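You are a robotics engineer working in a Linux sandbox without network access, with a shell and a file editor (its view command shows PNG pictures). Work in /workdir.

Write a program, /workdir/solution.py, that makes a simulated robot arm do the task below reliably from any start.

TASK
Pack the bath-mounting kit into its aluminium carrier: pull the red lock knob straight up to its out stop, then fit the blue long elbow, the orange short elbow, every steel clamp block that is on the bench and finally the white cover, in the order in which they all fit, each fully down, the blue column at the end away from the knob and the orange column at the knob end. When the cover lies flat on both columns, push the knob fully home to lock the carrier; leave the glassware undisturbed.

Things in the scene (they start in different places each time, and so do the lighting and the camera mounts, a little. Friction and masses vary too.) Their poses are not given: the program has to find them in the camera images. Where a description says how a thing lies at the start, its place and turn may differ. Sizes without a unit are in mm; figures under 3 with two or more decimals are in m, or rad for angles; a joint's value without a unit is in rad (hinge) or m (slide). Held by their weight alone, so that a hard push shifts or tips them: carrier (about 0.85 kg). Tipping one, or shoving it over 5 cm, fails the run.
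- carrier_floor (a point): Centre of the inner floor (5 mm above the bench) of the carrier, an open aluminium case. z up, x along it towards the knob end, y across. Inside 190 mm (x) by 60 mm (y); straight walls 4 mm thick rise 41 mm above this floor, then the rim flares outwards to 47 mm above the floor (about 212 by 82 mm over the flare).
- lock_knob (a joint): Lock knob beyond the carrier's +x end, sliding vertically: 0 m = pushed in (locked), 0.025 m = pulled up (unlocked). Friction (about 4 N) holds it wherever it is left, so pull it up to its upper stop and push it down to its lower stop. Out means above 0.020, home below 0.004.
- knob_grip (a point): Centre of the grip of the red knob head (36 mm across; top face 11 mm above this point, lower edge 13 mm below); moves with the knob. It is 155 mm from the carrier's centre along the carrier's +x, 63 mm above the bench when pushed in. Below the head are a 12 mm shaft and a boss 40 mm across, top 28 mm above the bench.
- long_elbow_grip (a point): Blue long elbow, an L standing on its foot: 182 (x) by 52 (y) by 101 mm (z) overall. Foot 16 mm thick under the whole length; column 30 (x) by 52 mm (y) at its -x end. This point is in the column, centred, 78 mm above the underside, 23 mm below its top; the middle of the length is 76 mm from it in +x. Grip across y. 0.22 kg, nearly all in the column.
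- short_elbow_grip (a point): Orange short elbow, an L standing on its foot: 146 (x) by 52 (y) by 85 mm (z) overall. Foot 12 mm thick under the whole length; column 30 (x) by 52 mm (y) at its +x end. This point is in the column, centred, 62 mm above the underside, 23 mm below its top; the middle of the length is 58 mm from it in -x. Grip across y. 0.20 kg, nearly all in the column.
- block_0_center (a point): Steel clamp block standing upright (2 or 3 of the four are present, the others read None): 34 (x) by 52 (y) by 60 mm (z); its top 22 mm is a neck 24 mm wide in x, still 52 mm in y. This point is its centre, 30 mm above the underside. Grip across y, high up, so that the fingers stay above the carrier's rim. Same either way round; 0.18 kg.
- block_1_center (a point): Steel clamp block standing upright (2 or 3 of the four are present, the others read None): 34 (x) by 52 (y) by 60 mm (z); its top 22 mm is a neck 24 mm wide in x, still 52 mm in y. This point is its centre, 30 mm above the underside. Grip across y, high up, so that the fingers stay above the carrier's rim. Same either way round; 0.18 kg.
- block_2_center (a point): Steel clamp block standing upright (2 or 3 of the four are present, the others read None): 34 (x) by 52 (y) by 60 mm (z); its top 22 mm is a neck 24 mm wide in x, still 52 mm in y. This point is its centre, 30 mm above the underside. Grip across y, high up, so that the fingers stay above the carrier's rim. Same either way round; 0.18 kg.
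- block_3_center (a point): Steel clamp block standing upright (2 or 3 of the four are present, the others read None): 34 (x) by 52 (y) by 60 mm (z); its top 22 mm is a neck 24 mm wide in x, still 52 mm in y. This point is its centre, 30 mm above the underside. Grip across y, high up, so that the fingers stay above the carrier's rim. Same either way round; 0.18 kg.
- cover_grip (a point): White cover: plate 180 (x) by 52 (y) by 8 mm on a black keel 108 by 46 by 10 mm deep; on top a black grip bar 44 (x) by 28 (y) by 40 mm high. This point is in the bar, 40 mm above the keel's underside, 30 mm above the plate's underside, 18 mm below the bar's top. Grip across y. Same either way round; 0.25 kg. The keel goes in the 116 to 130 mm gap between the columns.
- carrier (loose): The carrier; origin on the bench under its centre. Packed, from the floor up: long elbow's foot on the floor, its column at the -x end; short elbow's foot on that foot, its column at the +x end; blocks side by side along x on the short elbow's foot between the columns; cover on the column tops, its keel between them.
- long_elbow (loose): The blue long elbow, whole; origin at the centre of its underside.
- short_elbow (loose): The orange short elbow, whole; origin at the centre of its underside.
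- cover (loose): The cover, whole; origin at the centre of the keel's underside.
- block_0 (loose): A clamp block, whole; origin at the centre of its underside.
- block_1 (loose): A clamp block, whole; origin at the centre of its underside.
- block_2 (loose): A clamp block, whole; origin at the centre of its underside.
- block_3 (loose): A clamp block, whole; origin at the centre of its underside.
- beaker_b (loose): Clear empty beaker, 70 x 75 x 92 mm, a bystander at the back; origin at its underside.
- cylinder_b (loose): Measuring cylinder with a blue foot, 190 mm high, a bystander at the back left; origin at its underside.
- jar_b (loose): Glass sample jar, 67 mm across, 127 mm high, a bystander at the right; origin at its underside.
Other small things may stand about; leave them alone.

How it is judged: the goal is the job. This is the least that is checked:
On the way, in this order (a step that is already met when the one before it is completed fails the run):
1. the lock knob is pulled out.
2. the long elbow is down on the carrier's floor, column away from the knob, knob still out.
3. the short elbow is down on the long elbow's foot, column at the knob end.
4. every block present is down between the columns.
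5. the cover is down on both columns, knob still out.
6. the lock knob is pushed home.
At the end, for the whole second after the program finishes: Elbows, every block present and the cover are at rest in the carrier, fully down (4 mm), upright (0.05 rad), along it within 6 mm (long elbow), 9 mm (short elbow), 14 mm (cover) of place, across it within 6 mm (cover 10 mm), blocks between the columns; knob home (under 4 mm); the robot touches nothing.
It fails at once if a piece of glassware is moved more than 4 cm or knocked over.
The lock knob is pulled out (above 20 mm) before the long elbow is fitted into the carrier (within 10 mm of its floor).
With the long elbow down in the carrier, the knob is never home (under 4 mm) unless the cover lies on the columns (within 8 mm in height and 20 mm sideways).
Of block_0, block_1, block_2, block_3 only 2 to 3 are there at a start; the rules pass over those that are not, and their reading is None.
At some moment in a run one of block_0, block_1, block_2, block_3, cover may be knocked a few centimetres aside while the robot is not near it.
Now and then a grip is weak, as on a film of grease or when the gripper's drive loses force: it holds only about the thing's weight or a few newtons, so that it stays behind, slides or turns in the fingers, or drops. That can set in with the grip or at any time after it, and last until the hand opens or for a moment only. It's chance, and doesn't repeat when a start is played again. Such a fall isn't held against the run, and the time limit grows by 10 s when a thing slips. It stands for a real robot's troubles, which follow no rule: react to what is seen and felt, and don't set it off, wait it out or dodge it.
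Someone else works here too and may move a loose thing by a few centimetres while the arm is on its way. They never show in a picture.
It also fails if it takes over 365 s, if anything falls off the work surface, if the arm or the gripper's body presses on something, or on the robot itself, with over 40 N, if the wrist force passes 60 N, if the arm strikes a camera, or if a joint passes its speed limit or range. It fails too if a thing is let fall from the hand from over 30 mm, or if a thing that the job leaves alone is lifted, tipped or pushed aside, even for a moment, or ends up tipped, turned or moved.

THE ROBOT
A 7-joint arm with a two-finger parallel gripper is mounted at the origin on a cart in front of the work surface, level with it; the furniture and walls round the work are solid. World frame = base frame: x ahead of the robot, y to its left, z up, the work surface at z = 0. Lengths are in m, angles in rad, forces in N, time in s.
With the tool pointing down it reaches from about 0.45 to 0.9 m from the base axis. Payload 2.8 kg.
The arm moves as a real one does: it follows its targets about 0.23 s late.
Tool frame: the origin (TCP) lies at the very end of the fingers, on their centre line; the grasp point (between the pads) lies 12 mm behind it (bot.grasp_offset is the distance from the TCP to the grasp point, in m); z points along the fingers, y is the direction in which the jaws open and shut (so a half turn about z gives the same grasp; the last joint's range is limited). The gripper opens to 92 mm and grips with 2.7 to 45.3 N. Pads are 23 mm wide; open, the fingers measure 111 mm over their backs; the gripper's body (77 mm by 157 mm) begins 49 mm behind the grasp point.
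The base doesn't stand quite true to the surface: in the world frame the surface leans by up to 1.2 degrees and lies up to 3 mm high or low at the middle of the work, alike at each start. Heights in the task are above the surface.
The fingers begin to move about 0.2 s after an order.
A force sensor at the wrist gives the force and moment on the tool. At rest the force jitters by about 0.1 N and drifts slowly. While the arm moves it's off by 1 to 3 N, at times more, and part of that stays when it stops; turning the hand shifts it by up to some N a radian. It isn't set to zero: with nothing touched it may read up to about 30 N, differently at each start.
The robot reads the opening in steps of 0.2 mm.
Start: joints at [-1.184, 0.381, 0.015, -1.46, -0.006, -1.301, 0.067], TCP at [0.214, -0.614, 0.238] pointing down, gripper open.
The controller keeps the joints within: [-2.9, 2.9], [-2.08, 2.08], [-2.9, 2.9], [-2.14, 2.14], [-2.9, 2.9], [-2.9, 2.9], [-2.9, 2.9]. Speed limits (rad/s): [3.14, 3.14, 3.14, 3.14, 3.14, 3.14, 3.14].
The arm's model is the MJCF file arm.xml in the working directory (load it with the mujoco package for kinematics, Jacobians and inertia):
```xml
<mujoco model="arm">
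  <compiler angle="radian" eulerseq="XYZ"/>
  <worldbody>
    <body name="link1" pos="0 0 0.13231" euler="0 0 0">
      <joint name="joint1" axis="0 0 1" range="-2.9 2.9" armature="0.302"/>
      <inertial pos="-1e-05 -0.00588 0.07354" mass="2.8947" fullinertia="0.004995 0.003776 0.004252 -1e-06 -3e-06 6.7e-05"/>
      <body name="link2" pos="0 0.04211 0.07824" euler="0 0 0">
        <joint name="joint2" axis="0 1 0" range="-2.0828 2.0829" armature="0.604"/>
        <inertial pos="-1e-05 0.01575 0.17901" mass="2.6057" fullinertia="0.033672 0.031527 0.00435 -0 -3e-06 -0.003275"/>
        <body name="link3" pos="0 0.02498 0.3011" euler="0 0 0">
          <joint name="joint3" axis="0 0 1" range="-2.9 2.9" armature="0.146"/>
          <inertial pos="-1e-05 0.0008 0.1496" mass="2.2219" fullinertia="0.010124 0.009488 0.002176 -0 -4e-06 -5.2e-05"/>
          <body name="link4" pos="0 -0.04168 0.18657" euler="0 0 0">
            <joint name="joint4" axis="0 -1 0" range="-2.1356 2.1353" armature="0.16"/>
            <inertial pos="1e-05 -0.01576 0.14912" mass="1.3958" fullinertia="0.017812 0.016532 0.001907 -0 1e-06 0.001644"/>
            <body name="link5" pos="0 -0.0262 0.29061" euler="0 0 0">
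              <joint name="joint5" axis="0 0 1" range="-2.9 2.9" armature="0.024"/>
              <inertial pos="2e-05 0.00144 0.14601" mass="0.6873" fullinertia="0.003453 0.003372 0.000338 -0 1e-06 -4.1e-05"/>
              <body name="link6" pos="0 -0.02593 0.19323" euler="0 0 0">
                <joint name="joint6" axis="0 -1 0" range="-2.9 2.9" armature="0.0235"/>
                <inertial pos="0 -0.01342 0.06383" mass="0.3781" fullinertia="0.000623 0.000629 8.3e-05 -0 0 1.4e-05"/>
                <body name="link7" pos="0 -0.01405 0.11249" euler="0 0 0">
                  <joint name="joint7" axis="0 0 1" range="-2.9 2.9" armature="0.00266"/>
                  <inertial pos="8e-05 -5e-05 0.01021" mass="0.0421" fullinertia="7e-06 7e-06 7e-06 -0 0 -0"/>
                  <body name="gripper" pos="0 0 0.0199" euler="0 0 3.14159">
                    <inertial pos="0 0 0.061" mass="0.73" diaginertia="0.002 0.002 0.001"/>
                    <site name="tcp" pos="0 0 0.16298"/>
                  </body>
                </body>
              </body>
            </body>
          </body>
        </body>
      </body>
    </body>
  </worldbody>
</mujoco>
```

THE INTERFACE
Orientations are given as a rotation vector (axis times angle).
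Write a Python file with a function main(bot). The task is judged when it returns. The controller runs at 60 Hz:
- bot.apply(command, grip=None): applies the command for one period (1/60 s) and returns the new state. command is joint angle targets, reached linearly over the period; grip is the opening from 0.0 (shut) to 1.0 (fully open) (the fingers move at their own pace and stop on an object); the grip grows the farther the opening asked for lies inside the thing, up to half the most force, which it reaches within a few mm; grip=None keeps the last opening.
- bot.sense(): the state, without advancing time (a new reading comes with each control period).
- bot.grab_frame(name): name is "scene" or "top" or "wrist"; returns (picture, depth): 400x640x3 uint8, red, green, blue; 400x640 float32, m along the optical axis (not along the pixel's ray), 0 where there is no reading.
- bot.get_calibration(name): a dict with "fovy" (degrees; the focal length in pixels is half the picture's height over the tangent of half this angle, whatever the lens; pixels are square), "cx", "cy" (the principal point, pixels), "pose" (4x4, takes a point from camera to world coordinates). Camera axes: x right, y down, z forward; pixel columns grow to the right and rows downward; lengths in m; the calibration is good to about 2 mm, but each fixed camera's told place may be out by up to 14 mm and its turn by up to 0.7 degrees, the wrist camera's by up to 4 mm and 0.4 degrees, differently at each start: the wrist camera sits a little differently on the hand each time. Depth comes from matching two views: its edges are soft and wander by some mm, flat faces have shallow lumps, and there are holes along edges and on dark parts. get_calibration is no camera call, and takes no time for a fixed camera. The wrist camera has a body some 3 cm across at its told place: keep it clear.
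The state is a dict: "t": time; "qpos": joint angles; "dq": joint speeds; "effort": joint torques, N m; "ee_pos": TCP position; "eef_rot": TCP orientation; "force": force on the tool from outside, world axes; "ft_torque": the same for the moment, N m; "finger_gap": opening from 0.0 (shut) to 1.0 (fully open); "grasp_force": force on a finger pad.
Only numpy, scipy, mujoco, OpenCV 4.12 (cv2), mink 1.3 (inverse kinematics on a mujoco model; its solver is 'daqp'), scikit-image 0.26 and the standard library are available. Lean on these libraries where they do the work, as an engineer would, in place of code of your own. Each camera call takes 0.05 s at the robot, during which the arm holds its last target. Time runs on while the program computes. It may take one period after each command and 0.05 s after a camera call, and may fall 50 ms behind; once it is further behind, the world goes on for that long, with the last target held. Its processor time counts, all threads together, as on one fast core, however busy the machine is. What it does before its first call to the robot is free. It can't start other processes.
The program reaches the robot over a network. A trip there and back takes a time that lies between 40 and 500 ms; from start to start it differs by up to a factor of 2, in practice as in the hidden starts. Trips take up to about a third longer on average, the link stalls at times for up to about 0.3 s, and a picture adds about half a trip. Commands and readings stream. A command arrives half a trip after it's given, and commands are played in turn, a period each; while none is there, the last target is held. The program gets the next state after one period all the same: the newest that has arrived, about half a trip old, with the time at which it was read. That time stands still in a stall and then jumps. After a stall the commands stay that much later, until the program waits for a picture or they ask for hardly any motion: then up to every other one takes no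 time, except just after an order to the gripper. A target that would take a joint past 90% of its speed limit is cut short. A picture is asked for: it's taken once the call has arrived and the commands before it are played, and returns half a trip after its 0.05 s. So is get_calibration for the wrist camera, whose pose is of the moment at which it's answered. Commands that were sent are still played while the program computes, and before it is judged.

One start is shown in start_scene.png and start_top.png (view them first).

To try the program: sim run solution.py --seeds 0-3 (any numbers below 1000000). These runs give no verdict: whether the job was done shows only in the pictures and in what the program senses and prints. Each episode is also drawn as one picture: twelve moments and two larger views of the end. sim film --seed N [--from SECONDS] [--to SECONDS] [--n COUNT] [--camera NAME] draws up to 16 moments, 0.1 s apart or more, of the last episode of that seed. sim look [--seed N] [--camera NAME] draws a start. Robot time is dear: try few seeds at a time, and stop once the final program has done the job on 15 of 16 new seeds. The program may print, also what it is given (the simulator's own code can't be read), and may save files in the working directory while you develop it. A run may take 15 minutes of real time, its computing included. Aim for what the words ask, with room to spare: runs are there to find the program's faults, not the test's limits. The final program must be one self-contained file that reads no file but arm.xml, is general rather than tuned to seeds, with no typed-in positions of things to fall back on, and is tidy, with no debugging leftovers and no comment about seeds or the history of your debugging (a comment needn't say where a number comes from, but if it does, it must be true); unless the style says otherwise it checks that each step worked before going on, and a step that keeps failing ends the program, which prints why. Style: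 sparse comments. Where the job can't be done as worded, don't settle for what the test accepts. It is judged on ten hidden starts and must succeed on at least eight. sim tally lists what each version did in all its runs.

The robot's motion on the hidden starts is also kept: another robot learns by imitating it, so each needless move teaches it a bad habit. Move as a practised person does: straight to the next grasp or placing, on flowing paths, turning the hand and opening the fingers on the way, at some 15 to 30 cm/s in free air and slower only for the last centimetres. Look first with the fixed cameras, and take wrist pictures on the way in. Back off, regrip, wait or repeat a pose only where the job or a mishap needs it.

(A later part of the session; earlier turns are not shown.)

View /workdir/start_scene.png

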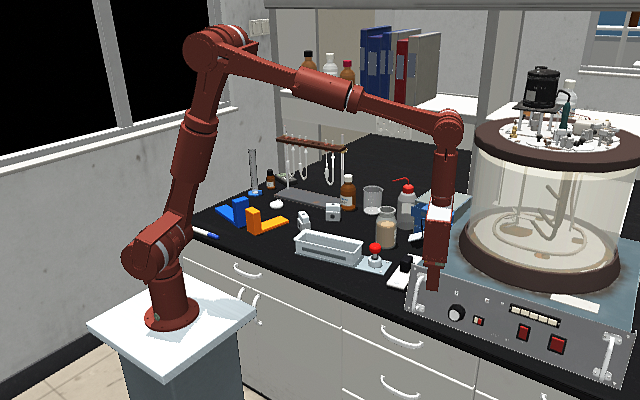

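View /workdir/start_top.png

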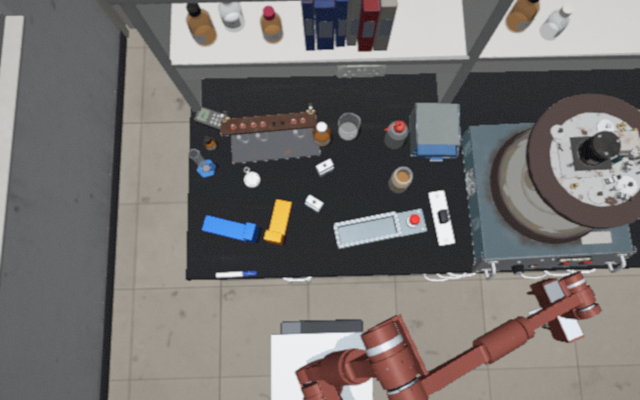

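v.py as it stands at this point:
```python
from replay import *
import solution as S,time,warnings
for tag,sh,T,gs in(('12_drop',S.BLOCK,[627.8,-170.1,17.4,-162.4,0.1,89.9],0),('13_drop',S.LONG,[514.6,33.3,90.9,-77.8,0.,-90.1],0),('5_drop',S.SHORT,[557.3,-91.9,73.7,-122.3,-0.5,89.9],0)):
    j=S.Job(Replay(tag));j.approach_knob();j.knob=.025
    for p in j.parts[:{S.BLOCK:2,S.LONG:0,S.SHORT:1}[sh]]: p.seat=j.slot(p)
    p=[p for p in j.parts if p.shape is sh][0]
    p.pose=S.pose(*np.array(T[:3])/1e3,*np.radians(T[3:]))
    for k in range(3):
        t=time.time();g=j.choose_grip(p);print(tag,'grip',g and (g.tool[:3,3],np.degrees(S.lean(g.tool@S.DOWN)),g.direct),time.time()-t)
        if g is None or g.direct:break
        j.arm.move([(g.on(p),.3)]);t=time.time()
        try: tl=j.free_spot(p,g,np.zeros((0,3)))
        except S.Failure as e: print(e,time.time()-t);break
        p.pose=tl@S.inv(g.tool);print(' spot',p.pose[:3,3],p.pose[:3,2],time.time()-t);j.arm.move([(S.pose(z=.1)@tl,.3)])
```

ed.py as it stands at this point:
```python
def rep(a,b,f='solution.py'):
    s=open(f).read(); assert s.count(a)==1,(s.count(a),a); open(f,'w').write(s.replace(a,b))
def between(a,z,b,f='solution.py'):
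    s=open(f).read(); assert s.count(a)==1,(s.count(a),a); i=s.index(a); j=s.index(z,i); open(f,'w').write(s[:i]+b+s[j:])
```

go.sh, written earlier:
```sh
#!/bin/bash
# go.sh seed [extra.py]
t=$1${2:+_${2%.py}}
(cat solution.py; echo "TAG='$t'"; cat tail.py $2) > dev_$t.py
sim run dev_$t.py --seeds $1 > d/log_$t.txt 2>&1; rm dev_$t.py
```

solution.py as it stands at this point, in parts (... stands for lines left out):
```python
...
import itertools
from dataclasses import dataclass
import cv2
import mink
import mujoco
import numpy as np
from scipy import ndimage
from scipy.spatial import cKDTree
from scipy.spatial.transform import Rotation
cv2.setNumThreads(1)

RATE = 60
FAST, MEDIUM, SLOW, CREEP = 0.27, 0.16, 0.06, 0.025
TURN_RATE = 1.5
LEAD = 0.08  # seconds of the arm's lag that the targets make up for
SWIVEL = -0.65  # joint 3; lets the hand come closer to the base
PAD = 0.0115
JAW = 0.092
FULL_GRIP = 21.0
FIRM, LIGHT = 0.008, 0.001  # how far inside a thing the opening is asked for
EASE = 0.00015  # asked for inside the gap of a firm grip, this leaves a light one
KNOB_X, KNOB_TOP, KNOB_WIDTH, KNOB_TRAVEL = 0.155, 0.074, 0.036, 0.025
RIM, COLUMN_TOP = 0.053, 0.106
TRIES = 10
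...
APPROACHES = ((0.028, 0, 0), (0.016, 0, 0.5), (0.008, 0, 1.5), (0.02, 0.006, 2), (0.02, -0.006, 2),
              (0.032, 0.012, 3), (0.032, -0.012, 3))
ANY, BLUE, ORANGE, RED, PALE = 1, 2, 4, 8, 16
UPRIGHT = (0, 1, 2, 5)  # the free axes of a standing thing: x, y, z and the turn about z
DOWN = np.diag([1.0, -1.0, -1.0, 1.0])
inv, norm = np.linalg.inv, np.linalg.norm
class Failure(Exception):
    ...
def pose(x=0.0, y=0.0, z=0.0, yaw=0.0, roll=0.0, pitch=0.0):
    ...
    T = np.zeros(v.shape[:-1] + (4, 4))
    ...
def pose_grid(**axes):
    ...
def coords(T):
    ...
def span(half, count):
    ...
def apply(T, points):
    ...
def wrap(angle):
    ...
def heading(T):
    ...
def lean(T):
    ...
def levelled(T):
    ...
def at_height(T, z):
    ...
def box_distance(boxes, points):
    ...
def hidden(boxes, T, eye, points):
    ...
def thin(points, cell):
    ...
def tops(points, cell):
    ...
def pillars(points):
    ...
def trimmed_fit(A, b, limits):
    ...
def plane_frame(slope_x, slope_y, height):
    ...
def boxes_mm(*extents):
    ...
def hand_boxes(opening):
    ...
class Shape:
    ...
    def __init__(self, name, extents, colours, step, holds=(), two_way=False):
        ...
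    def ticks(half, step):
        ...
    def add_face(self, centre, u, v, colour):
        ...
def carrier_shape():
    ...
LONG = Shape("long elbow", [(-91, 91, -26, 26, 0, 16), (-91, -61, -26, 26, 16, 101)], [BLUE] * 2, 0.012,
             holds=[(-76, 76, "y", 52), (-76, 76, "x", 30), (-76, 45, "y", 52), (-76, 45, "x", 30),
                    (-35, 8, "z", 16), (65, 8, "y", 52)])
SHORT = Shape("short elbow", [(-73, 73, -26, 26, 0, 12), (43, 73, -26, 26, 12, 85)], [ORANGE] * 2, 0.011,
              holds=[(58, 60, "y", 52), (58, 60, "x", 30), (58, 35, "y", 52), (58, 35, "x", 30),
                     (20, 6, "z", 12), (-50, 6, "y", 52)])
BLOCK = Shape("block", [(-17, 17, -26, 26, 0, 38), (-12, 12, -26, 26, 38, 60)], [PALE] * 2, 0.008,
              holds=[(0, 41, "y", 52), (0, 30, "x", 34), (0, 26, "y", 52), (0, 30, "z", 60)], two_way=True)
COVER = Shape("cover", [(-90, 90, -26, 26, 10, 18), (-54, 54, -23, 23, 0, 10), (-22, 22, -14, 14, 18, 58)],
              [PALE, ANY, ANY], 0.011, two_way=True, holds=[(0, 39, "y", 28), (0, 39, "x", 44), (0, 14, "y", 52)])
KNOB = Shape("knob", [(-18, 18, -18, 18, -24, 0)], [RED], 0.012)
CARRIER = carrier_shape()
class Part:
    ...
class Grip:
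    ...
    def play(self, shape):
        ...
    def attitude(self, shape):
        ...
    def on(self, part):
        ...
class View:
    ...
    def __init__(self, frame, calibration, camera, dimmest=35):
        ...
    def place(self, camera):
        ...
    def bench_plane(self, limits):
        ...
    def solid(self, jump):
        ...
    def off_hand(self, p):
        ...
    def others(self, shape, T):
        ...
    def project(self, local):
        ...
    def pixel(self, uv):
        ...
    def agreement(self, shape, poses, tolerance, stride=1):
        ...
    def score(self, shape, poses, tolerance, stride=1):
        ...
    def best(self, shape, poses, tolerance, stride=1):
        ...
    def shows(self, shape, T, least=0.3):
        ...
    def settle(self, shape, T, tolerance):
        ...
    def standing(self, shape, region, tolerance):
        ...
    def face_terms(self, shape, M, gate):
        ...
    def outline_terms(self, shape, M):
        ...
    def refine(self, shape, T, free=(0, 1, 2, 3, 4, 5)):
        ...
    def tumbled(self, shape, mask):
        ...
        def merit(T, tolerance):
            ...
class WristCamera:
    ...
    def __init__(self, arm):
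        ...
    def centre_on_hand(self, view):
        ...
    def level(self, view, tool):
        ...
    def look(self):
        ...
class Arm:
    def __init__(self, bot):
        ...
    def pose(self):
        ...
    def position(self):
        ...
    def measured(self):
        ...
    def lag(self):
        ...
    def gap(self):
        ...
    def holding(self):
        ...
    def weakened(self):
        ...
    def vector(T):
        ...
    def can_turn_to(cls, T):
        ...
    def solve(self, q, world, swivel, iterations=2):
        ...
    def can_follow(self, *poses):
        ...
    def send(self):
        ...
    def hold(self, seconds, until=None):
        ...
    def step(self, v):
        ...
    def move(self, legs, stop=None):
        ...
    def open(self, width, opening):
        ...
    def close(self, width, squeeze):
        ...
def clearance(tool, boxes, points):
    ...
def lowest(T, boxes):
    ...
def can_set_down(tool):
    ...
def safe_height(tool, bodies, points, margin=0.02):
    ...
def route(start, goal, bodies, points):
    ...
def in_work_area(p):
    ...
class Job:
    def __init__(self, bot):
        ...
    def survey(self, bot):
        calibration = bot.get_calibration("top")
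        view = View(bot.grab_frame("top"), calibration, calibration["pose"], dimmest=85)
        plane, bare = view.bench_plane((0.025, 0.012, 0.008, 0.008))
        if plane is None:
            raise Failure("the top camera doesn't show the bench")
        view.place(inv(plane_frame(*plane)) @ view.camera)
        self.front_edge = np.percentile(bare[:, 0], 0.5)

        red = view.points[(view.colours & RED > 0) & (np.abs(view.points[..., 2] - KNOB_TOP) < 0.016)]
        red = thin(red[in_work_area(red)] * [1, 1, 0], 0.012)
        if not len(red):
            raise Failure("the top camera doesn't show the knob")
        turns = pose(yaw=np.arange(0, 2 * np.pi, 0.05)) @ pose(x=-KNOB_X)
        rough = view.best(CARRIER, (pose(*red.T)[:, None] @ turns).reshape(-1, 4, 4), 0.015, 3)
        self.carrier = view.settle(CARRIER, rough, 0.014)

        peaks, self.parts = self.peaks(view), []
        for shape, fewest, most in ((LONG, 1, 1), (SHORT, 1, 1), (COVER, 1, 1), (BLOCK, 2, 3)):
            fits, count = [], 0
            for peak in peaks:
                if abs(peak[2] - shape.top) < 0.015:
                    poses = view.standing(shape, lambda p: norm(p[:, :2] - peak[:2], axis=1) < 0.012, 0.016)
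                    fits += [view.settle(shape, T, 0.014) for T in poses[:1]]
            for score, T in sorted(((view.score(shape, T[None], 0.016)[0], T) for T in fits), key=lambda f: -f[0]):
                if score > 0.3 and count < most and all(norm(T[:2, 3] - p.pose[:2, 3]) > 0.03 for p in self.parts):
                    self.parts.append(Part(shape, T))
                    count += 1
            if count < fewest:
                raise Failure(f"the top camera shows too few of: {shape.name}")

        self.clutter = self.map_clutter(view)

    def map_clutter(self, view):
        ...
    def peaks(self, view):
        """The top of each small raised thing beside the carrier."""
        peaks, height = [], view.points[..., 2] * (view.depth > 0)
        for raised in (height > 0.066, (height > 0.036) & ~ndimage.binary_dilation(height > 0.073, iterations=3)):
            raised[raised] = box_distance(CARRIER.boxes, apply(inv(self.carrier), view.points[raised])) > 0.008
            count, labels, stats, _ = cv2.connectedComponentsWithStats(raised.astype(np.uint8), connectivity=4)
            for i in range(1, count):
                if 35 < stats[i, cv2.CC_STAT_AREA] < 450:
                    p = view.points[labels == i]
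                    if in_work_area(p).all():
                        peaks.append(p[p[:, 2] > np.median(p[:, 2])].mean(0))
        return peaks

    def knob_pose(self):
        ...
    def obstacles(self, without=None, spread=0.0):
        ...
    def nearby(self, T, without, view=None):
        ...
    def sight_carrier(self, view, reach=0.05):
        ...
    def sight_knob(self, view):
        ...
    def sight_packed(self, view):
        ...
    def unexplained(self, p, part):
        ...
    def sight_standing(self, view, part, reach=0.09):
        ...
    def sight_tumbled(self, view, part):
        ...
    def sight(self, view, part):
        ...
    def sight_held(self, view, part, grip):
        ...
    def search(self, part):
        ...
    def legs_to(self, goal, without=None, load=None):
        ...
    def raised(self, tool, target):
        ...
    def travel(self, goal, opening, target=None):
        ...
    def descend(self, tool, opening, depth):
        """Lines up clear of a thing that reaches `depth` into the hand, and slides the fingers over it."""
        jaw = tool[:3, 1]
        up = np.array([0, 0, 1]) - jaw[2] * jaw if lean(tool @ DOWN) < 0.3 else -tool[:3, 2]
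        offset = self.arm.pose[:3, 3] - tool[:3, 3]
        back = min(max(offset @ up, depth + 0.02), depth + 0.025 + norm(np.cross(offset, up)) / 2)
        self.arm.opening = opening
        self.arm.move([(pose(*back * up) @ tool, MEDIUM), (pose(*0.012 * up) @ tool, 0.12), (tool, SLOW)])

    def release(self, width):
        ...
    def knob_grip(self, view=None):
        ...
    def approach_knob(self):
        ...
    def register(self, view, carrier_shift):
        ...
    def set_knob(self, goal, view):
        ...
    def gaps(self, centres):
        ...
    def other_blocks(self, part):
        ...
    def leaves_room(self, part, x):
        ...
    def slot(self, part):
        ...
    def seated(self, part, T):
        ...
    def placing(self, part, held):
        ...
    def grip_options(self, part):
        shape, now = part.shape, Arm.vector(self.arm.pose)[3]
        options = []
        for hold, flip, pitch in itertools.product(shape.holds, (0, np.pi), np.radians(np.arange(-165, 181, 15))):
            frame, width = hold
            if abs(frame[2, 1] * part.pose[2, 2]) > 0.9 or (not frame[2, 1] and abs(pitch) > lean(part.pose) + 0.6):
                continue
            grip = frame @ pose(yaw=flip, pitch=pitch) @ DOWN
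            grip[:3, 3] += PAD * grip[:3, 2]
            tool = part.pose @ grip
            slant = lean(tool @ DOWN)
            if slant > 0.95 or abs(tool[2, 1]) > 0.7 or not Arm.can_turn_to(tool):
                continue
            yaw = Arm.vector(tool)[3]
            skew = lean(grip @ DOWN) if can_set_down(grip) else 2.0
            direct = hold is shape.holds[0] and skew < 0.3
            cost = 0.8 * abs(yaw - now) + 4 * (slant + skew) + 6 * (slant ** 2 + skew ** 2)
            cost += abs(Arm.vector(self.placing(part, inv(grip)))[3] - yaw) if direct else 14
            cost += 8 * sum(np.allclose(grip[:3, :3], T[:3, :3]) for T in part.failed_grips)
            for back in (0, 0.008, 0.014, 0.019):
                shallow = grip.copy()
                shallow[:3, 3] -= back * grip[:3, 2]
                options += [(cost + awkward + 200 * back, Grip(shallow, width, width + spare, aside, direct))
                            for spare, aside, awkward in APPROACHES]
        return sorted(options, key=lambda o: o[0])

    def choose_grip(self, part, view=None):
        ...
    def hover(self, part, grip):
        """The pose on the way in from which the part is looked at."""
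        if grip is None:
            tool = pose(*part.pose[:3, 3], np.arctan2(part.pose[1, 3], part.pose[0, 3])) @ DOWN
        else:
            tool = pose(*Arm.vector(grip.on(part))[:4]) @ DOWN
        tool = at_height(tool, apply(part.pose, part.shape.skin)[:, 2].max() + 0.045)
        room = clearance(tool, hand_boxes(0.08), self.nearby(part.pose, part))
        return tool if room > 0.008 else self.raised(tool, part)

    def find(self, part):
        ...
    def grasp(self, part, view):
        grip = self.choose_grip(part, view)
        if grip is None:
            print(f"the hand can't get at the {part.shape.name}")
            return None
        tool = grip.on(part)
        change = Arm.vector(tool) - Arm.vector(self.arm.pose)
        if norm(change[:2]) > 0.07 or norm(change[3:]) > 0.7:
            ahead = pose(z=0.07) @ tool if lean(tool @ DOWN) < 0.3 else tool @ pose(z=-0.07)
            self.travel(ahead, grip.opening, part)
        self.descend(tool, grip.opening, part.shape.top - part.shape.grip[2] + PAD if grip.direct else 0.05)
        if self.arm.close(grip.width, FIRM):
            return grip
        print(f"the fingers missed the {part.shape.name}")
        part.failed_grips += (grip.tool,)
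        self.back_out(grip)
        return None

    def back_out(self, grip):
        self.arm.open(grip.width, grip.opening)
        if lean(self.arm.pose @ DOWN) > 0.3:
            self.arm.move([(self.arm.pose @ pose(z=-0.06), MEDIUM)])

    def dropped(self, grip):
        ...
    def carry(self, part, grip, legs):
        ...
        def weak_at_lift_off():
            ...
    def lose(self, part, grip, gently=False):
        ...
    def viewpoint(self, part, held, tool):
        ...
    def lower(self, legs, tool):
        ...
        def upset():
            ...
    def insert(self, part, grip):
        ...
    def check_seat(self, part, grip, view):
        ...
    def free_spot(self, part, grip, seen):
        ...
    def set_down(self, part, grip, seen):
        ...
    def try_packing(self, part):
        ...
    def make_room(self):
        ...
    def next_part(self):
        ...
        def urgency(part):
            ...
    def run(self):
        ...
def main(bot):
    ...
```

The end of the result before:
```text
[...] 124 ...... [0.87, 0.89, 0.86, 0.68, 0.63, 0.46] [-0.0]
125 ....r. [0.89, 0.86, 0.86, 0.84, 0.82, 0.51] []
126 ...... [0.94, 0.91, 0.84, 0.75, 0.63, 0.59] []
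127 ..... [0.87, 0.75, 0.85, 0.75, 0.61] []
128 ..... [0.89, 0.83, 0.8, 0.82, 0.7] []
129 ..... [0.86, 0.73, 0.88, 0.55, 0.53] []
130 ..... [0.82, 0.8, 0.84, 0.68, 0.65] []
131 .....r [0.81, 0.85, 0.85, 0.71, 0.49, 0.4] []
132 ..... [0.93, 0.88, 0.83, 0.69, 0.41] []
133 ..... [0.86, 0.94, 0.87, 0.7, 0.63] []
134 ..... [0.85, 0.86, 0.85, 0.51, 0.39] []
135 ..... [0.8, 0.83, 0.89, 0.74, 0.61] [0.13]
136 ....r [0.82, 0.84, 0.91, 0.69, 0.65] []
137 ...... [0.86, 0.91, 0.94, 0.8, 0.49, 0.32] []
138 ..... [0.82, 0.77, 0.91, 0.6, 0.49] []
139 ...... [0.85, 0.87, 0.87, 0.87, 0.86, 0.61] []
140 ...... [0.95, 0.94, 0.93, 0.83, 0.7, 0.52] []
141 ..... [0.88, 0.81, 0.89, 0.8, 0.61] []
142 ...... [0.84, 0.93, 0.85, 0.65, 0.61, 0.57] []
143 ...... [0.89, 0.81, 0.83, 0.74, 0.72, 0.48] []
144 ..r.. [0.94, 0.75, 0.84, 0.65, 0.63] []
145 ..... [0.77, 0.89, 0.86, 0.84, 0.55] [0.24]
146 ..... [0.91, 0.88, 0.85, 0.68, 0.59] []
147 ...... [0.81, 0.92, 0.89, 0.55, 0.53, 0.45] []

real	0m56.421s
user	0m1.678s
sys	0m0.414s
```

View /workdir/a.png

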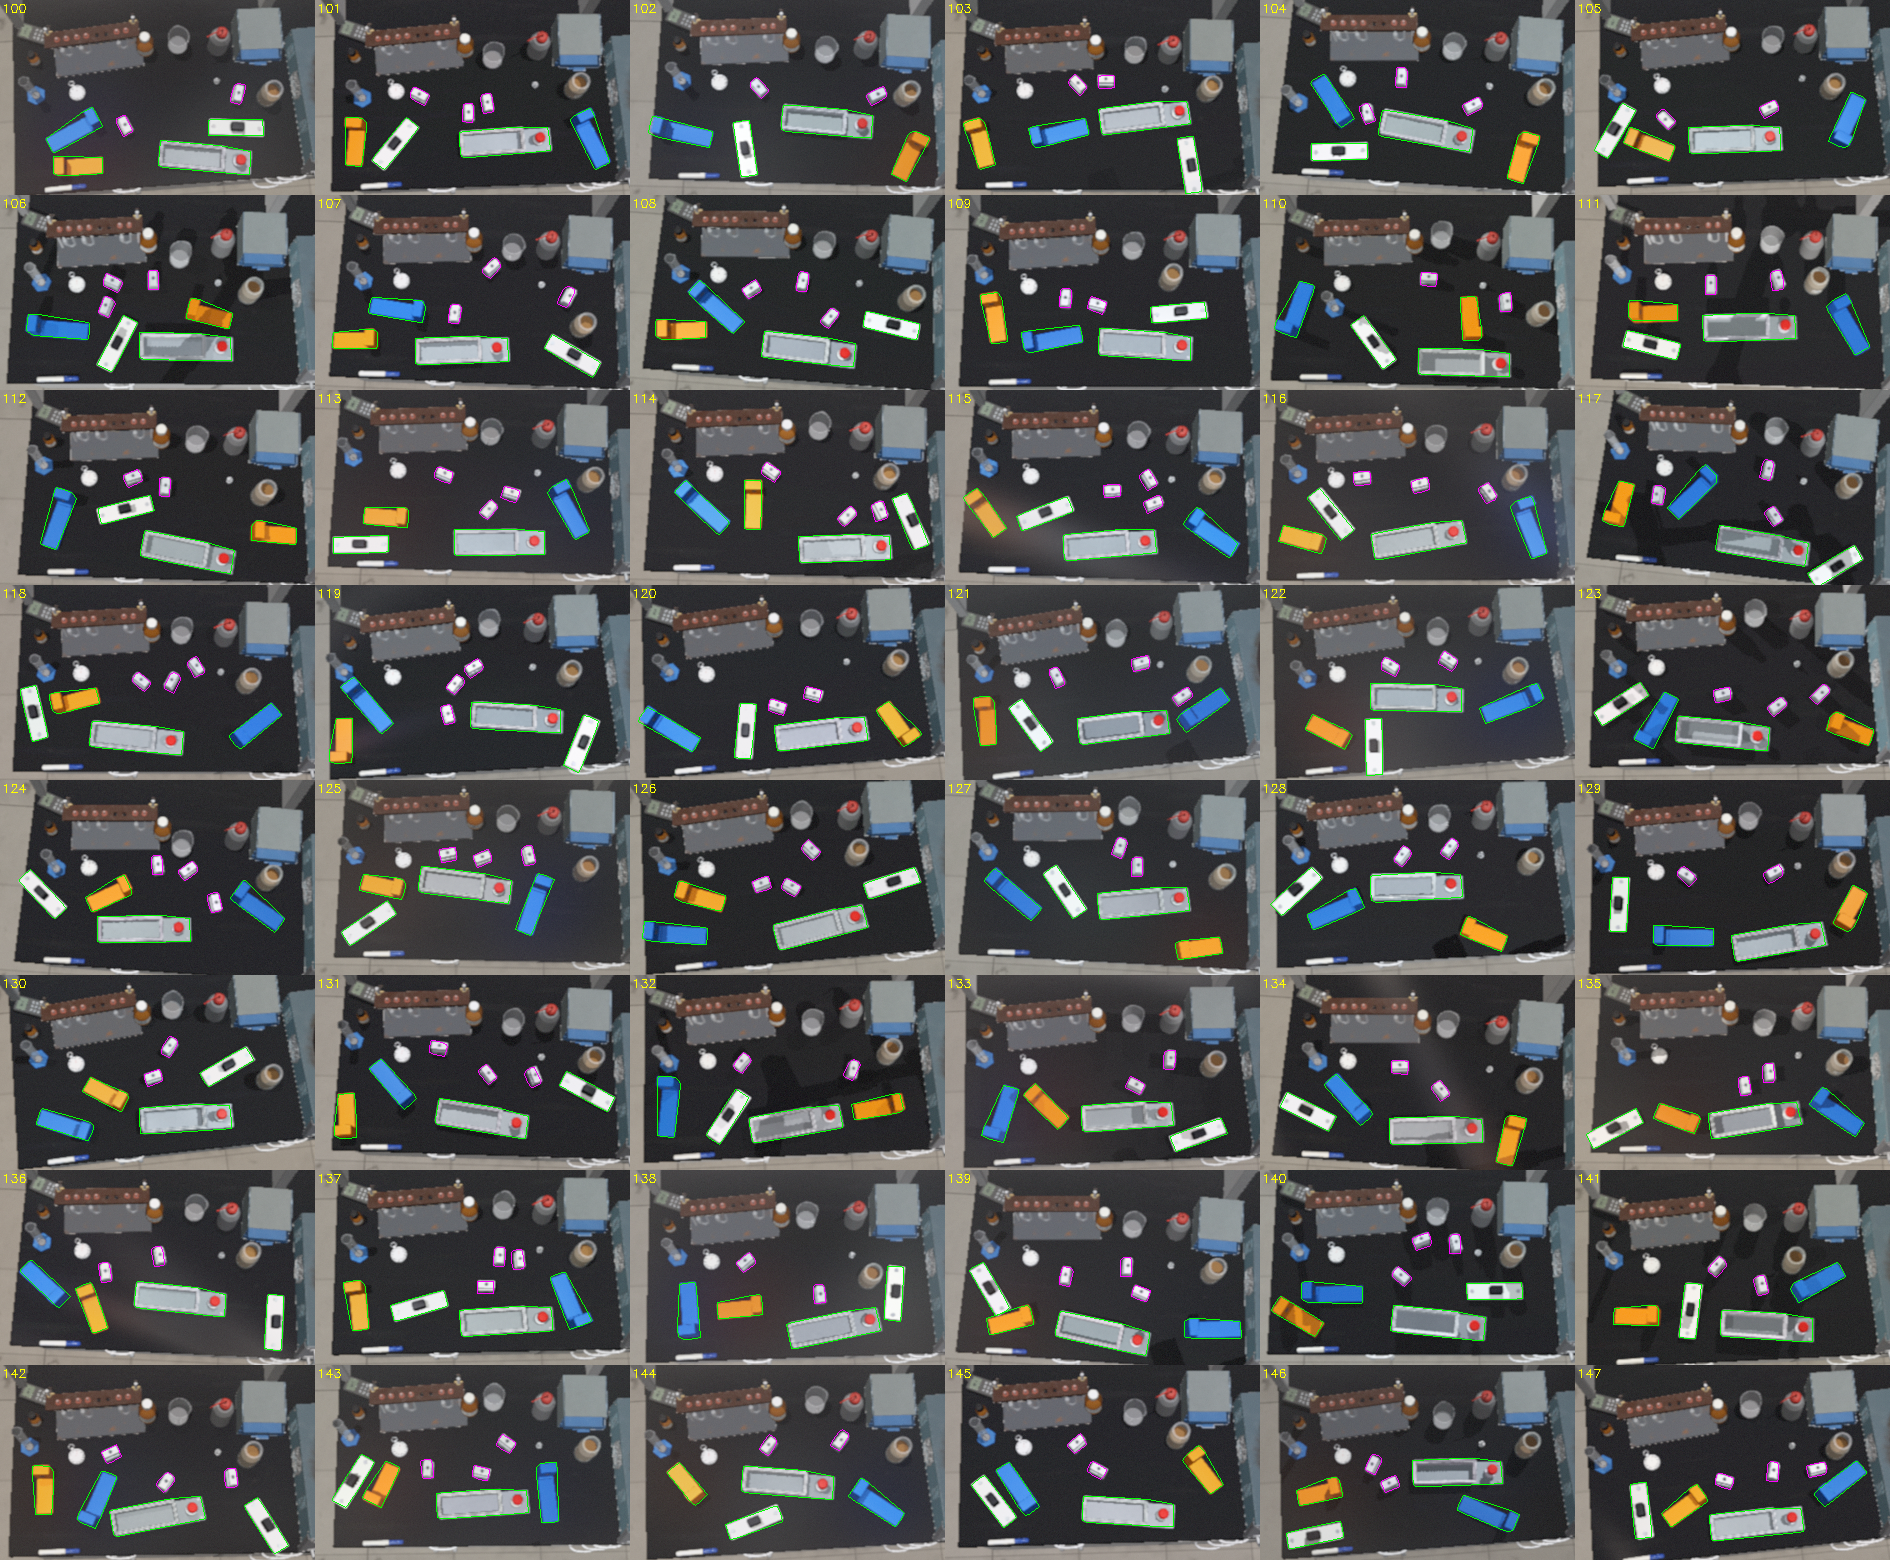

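```bash
cd /workdir; cat > v.py <<'E'
exec(open('off3.py').read().split('ims=[]')[0])
from scipy import ndimage
T_=[];F=[]
for i in range(100,148):
    o=pickle.load(open(f't/{i}.pkl','rb'));c=o['top'][0]
    v=S.View(o['top'][1][0],c,c['pose'],85);pl,b=v.bench_plane((0.025, 0.012, 0.008, 0.008));v.place(S.inv(S.plane_frame(*pl))@v.camera)
    j=S.Job(B(o))
    for pk in j.peaks(v):
        if abs(pk[2]-.06)<.025 and all(S.norm(pk[:2]-S.apply(p.pose,p.shape.grip)[:2])>.03 for p in j.parts[:3]):
            d=S.norm(v.points[...,:2]-pk[:2],axis=-1);z=v.points[...,2]*(v.depth>0)
            k=(d<.03)&(z>.036)
            ps=v.standing(S.BLOCK,lambda p:S.norm(p[:,:2]-pk[:2],axis=1)<.012,.016)
            if not len(ps): continue
            T=v.settle(S.BLOCK,ps[0],.014)
            f=[pk[2]*1e3,k.sum(),np.median(v.brightness[k]),np.percentile(z[k],95)*1e3,v.score(S.BLOCK,T[None],.016)[0],v.score(S.BLOCK,T[None],.028)[0]]
            (T_ if any(S.norm(pk[:2]-p.pose[:2,3])<.03 for p in j.parts) else F).append(f)
np.set_printoptions(precision=2,suppress=True)
print(np.percentile(T_,[0,3,50,100],axis=0));print(np.array(F))
E
python v.py; cp solution.py /tmp/keep.py; sed -i 's/and skew < 0.3/and skew < 0.55/' solution.py; python off3.py | grep '^[0-9]* \.*[rX]'; cp /tmp/keep.py solution.py
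```

```text
[[ 52.16 101.   200.5   54.98   0.32   0.53]
 [ 53.64 109.28 204.28  56.55   0.43   0.58]
 [ 57.28 130.   220.5   60.49   0.68   0.79]
 [ 63.42 182.   241.5   66.86   0.91   0.97]]
[[ 57.11  83.   162.    65.59   0.02   0.18]
 [ 62.19  67.   191.    66.19   0.15   0.21]
 [ 56.38  47.   157.    61.64   0.04   0.17]
 [ 60.22  89.   167.    64.44   0.25   0.25]
 [ 58.02  82.   171.    62.39  -0.     0.08]
 [ 57.76  76.   179.    64.45   0.13   0.18]
 [ 58.59  72.   162.    72.28   0.24   0.35]]
102 ...r. [0.85, 0.97, 0.87, 0.87, 0.66] []
107 .....r [0.85, 0.85, 0.87, 0.9, 0.89, 0.59] []
125 ....r. [0.89, 0.86, 0.86, 0.84, 0.82, 0.51] []
131 .....r [0.81, 0.85, 0.85, 0.71, 0.49, 0.4] []
136 ....r [0.82, 0.84, 0.91, 0.69, 0.65] []
144 ..r.. [0.94, 0.75, 0.84, 0.65, 0.63] []
```

```bash
cd /workdir; python - <<'E'
from ed import *
between("            for peak in peaks:","                    self.parts.append",'''            for peak, area in peaks:
                if abs(peak[2] - shape.top) < 0.015:
                    for T in view.standing(shape, lambda p: norm(p[:, :2] - peak[:2], axis=1) < 0.012, 0.016)[:1]:
                        T = view.settle(shape, T, 0.014)
                        fits.append((view.score(shape, T[None], 0.028)[0] * min(1, area / 110), T))
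            for score, T in sorted(fits, key=lambda fit: -fit[0]):
                if score > 0.35 and count < most and all(norm(T[:2, 3] - p.pose[:2, 3]) > 0.03 for p in self.parts):
''')
rep("peaks.append(p[p[:, 2] > np.median(p[:, 2])].mean(0))","peaks.append((p[p[:, 2] > np.median(p[:, 2])].mean(0), len(p)))")
rep("The top of each small raised thing beside the carrier.","The top of each small raised thing beside the carrier, and its area in pixels.")
rep('''            tool = pose(*Arm.vector(grip.on(part))[:4]) @ DOWN
''','''            tool = grip.on(part)
            tool = tool if lean(tool @ DOWN) < SLIGHT else pose(*Arm.vector(tool)[:4]) @ DOWN
''')
between("        change = Arm.vector(tool) - Arm.vector(self.arm.pose)\n        if norm","        self.descend(tool, grip",'''        ahead = pose(z=0.065) @ tool if lean(tool @ DOWN) < SLIGHT else tool @ pose(z=-0.075)
        line = np.linspace(Arm.vector(self.arm.pose), Arm.vector(ahead), 7)
        points, body = self.nearby(part.pose, part), hand_boxes(grip.opening)[2:]
        if (norm(line[-1, :2] - line[0, :2]) > 0.07 or norm(line[-1, 3:] - line[0, 3:]) > 0.7
                or min(clearance(T, body, points) for T in pose(*line[1:-1].T) @ DOWN) < 0.003):
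            self.travel(ahead, grip.opening, part)
''')
s=open('solution.py').read().replace("DOWN) < 0.3 ","DOWN) < SLIGHT ").replace("DOWN) > 0.3:","DOWN) > SLIGHT:").replace("skew < 0.3","skew < SLIGHT");open('solution.py','w').write(s)
rep("PAD = 0.0115\n","SLIGHT = 0.3  # a hand that leans less than this still comes and goes vertically\nPAD = 0.0115\n")
rep("for pk in j.peaks(v):","for pk,_ in j.peaks(v):",'off3.py')
E
python off3.py | awk '{printf "%s:%d ",$1,length($2)}'; echo
cat > inj.py <<'E'
_os=Job.slot;_ocl=Arm.close;_n={'k':0,'off':True}
def _slot(j,p):
    T=_os(j,p)
    if p.shape is BLOCK and _n['off']:
        k=len(j.other_blocks(p)[0]);w=int(TAG.split('_')[0])%2
        if k==w: return pose([-.02,.018][w],0,.033)
        if k>w: _n['off']=False
    return T
_mr=Job.make_room
Job.make_room=lambda j:None if _n['off'] else _mr(j)
def _close(a,w,s):
    r=_ocl(a,w,s)
    if w==KNOB_WIDTH:
        _n['k']+=1
        if _n['k'] in(1,3): a.opening=.0358;print('INJECT weak knob')
    return r
Job.slot=_slot;Arm.close=_close
E
(./go.sh 137 inj.py & ./go.sh 106 inj.py & ./go.sh 102 & ./go.sh 125 & wait); for f in 137_inj 106_inj 102 125; do grep -v '\.packed\|\.grip\|\.carrier True\|held \[\|packed$\|\.sight' d/log_$f.txt; done
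```

```text
100:5 101:6 102:5 103:5 104:6 105:5 106:6 107:6 108:6 109:5 110:5 111:5 112:5 113:6 114:6 115:6 116:6 117:6 118:6 119:6 120:5 121:6 122:5 123:6 124:6 125:6 126:6 127:5 128:5 129:5 130:5 131:6 132:5 133:5 134:5 135:5 136:5 137:6 138:5 139:6 140:6 141:5 142:6 143:6 144:5 145:5 146:5 147:6 
seed 137: ran (104.82 s, 0.82 s of it while the program computed)
  peaks (forces smoothed over 0.04 s; joint_speed as a share of its limit): {'wrist_N': 13.07, 'joint_speed': 0.62}; upsets: ['long_elbow was moved 26 mm at 1.8 s', 'block_2 knocked at 53.6 s']
  printed:
      3.0   .knob True 0.1
      5.1 INJECT weak knob
      6.7   .knob True 0.4
      6.7 the knob stands at 0 mm; gripping it again
      9.7   .knob True 25.0
      9.7 knob out
     20.7   .seat long elbow [-0.8  0.2  5.6 -0.2  0.1  0. ] 0.83/0.01
     32.4   .seat short elbow [17.8 -1.  21.6 -0.  -0.4 -0.3] 0.37/0.00
     42.1   .seat block [-40.2   0.5  33.6   0.1   0.1   0.8] 0.87/0.03
     52.0   .seat block [  18.2    0.5   33.4 -179.9   -0.    -0.1] 0.87/0.03
     57.8 setting the block down for a fresh grip
     61.7 a packed block is in the way of the next
     71.0   .seat block [  39.6    0.2   33.6 -180.     0.    -0.5] 0.43/0.00
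     71.0 a packed block is in the way of the next
     79.6   .seat block [-39.5   0.2  33.3  -0.    0.    0.3] 0.88/0.02
     88.4   .seat block [  -0.5    0.5   33.3 -179.8   -0.    -0.4] 0.72/0.00
     96.8   .seat cover [  -0.8    0.5   96.3 -180.    -0.     0.3] 0.59/0.02
     98.7   .knob True 25.1
    100.7 INJECT weak knob
    102.3   .knob True 0.7
    103.1 knob home: the kit is packed and locked
seed 137 drawn, picture: /workdir/pics/film_95_137.png
1 run
seed 106: ran (89.69 s, 0.6 s of it while the program computed)
  peaks (forces smoothed over 0.04 s; joint_speed as a share of its limit): {'wrist_N': 15.99, 'joint_speed': 0.47}; upsets: ['block_2 knocked at 45.0 s']
  printed:
      3.0   .knob True 0.1
      5.0 INJECT weak knob
      6.6   .knob True 0.5
      6.6 the knob stands at 1 mm; gripping it again
      9.5   .knob True 24.8
      9.5 knob out
     20.4   .seat long elbow [-0.9  0.3  5.5 -0.2  0.   0. ] 0.90/0.00
     30.8   .seat short elbow [17.8  0.5 22.   0.1  0.3  0. ] 0.98/0.02
     42.2   .seat block [ -20.8    0.2   33.4 -179.9    0.     0.2] 0.83/0.00
     52.0   .seat block [  38.4    0.1   33.7 -179.9    0.1    0.4] 0.91/0.00
     52.0 a packed block is in the way of the next
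     60.5   .seat block [ -39.5    0.2   33.5 -179.9    0.     0.8] 0.38/0.00
     70.7   .seat block [  -1.     0.4   33.7 -180.    -0.     0.4] 0.67/0.00
     74.7 GRIP cover [ 0.   0.  27.5 -0.   0.   0. ] 0.06 0.012 True
     78.9   .seat cover [  -0.3    0.5   96.  -179.9   -0.    -0.1] 0.62/0.03
     80.6   .knob True 24.8
     82.4 INJECT weak knob
     84.0   .knob True 20.5
     84.0 the knob stands at 21 mm; gripping it again
     87.2   .knob True 0.6
     88.1 knob home: the kit is packed and locked
seed 106 drawn, picture: /workdir/pics/film_97_106.png
1 run
seed 102: ran (97.55 s, 1.67 s of it while the program computed)
  peaks (forces smoothed over 0.04 s; joint_speed as a share of its limit): {'wrist_N': 11.6, 'joint_speed': 0.62}; upsets: ['long_elbow was moved 26 mm at 9.1 s', 'block_3 knocked at 10.8 s']
  printed:
      3.0   .knob True 0.1
      6.7   .knob True 24.9
      6.7 knob out
     18.1   .seat long elbow [-1.1  0.3  5.3  0.1  0.   0.1] 0.83/0.01
     23.6 GRIP short elbow [ 58.   -5.7  50.  -90.    0.  -30. ] 0.058 0 False
     41.0   .seat short elbow [17.6  0.2 21.7  0.  -0.1 -0. ] 0.97/0.01
     46.5 GRIP block [  0.    0.   26.5 -90.    0.    0. ] 0.062 0 False
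     54.8 GRIP block [ 0.   0.  29.5 -0.   0.   0. ] 0.072 0.006 True
     59.5   .seat block [ -28.1    0.2   33.  -179.9    0.    -0.6] 0.75/0.01
     68.5   .seat block [ 24.3   0.1  33.3 180.    0.    0.1] 0.87/0.03
     75.0 the packed block has been knocked out of place
     75.0 setting the cover down for a fresh grip
     89.8   .seat cover [  -1.5    0.3   95.4 -179.8   -0.    -0.2] 0.58/0.03
     91.6   .knob True 24.8
     95.0   .knob True 0.5
     95.9 knob home: the kit is packed and locked
seed 102 drawn, picture: /workdir/pics/film_94_102.png
1 run
seed 125: ran (129.74 s, 7.39 s of it while the program computed)
  peaks (forces smoothed over 0.04 s; joint_speed as a share of its limit): {'wrist_N': 5.94, 'joint_speed': 0.58}; upsets: ['long_elbow was moved 32 mm at 2.2 s']
  printed:
      3.6   .knob True -0.1
      7.1   .knob True 24.8
      7.1 knob out
     16.9   .seat long elbow [-0.4  0.9  5.  -0.   0.3 -0.2] 0.35/0.00
     26.4   .seat short elbow [17.1 -0.3 20.8  0.4  0.3  0. ] 0.98/0.02
     35.9 the block isn't down in its place
     35.9   .seat block [-43.3   0.4  33.5 179.9  -0.1  -2.6] 0.47/0.00
     43.0 the fingers missed the block
     51.9 the fingers missed the block
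     58.7 the fingers missed the block
     70.3   .seat block [  -1.    -0.    33.1 -180.     0.     0.1] 0.87/0.03
     78.3 the fingers missed the block
     85.5 the fingers missed the block
     95.0 the fingers missed the block
    101.9 the fingers missed the block
    111.2 the fingers missed the block
    118.2 the fingers missed the block
    127.6 the fingers missed the block
    128.1 stopped: the block isn't packed after 10 tries
seed 125 drawn, picture: /workdir/pics/film_96_125.png
1 run
```

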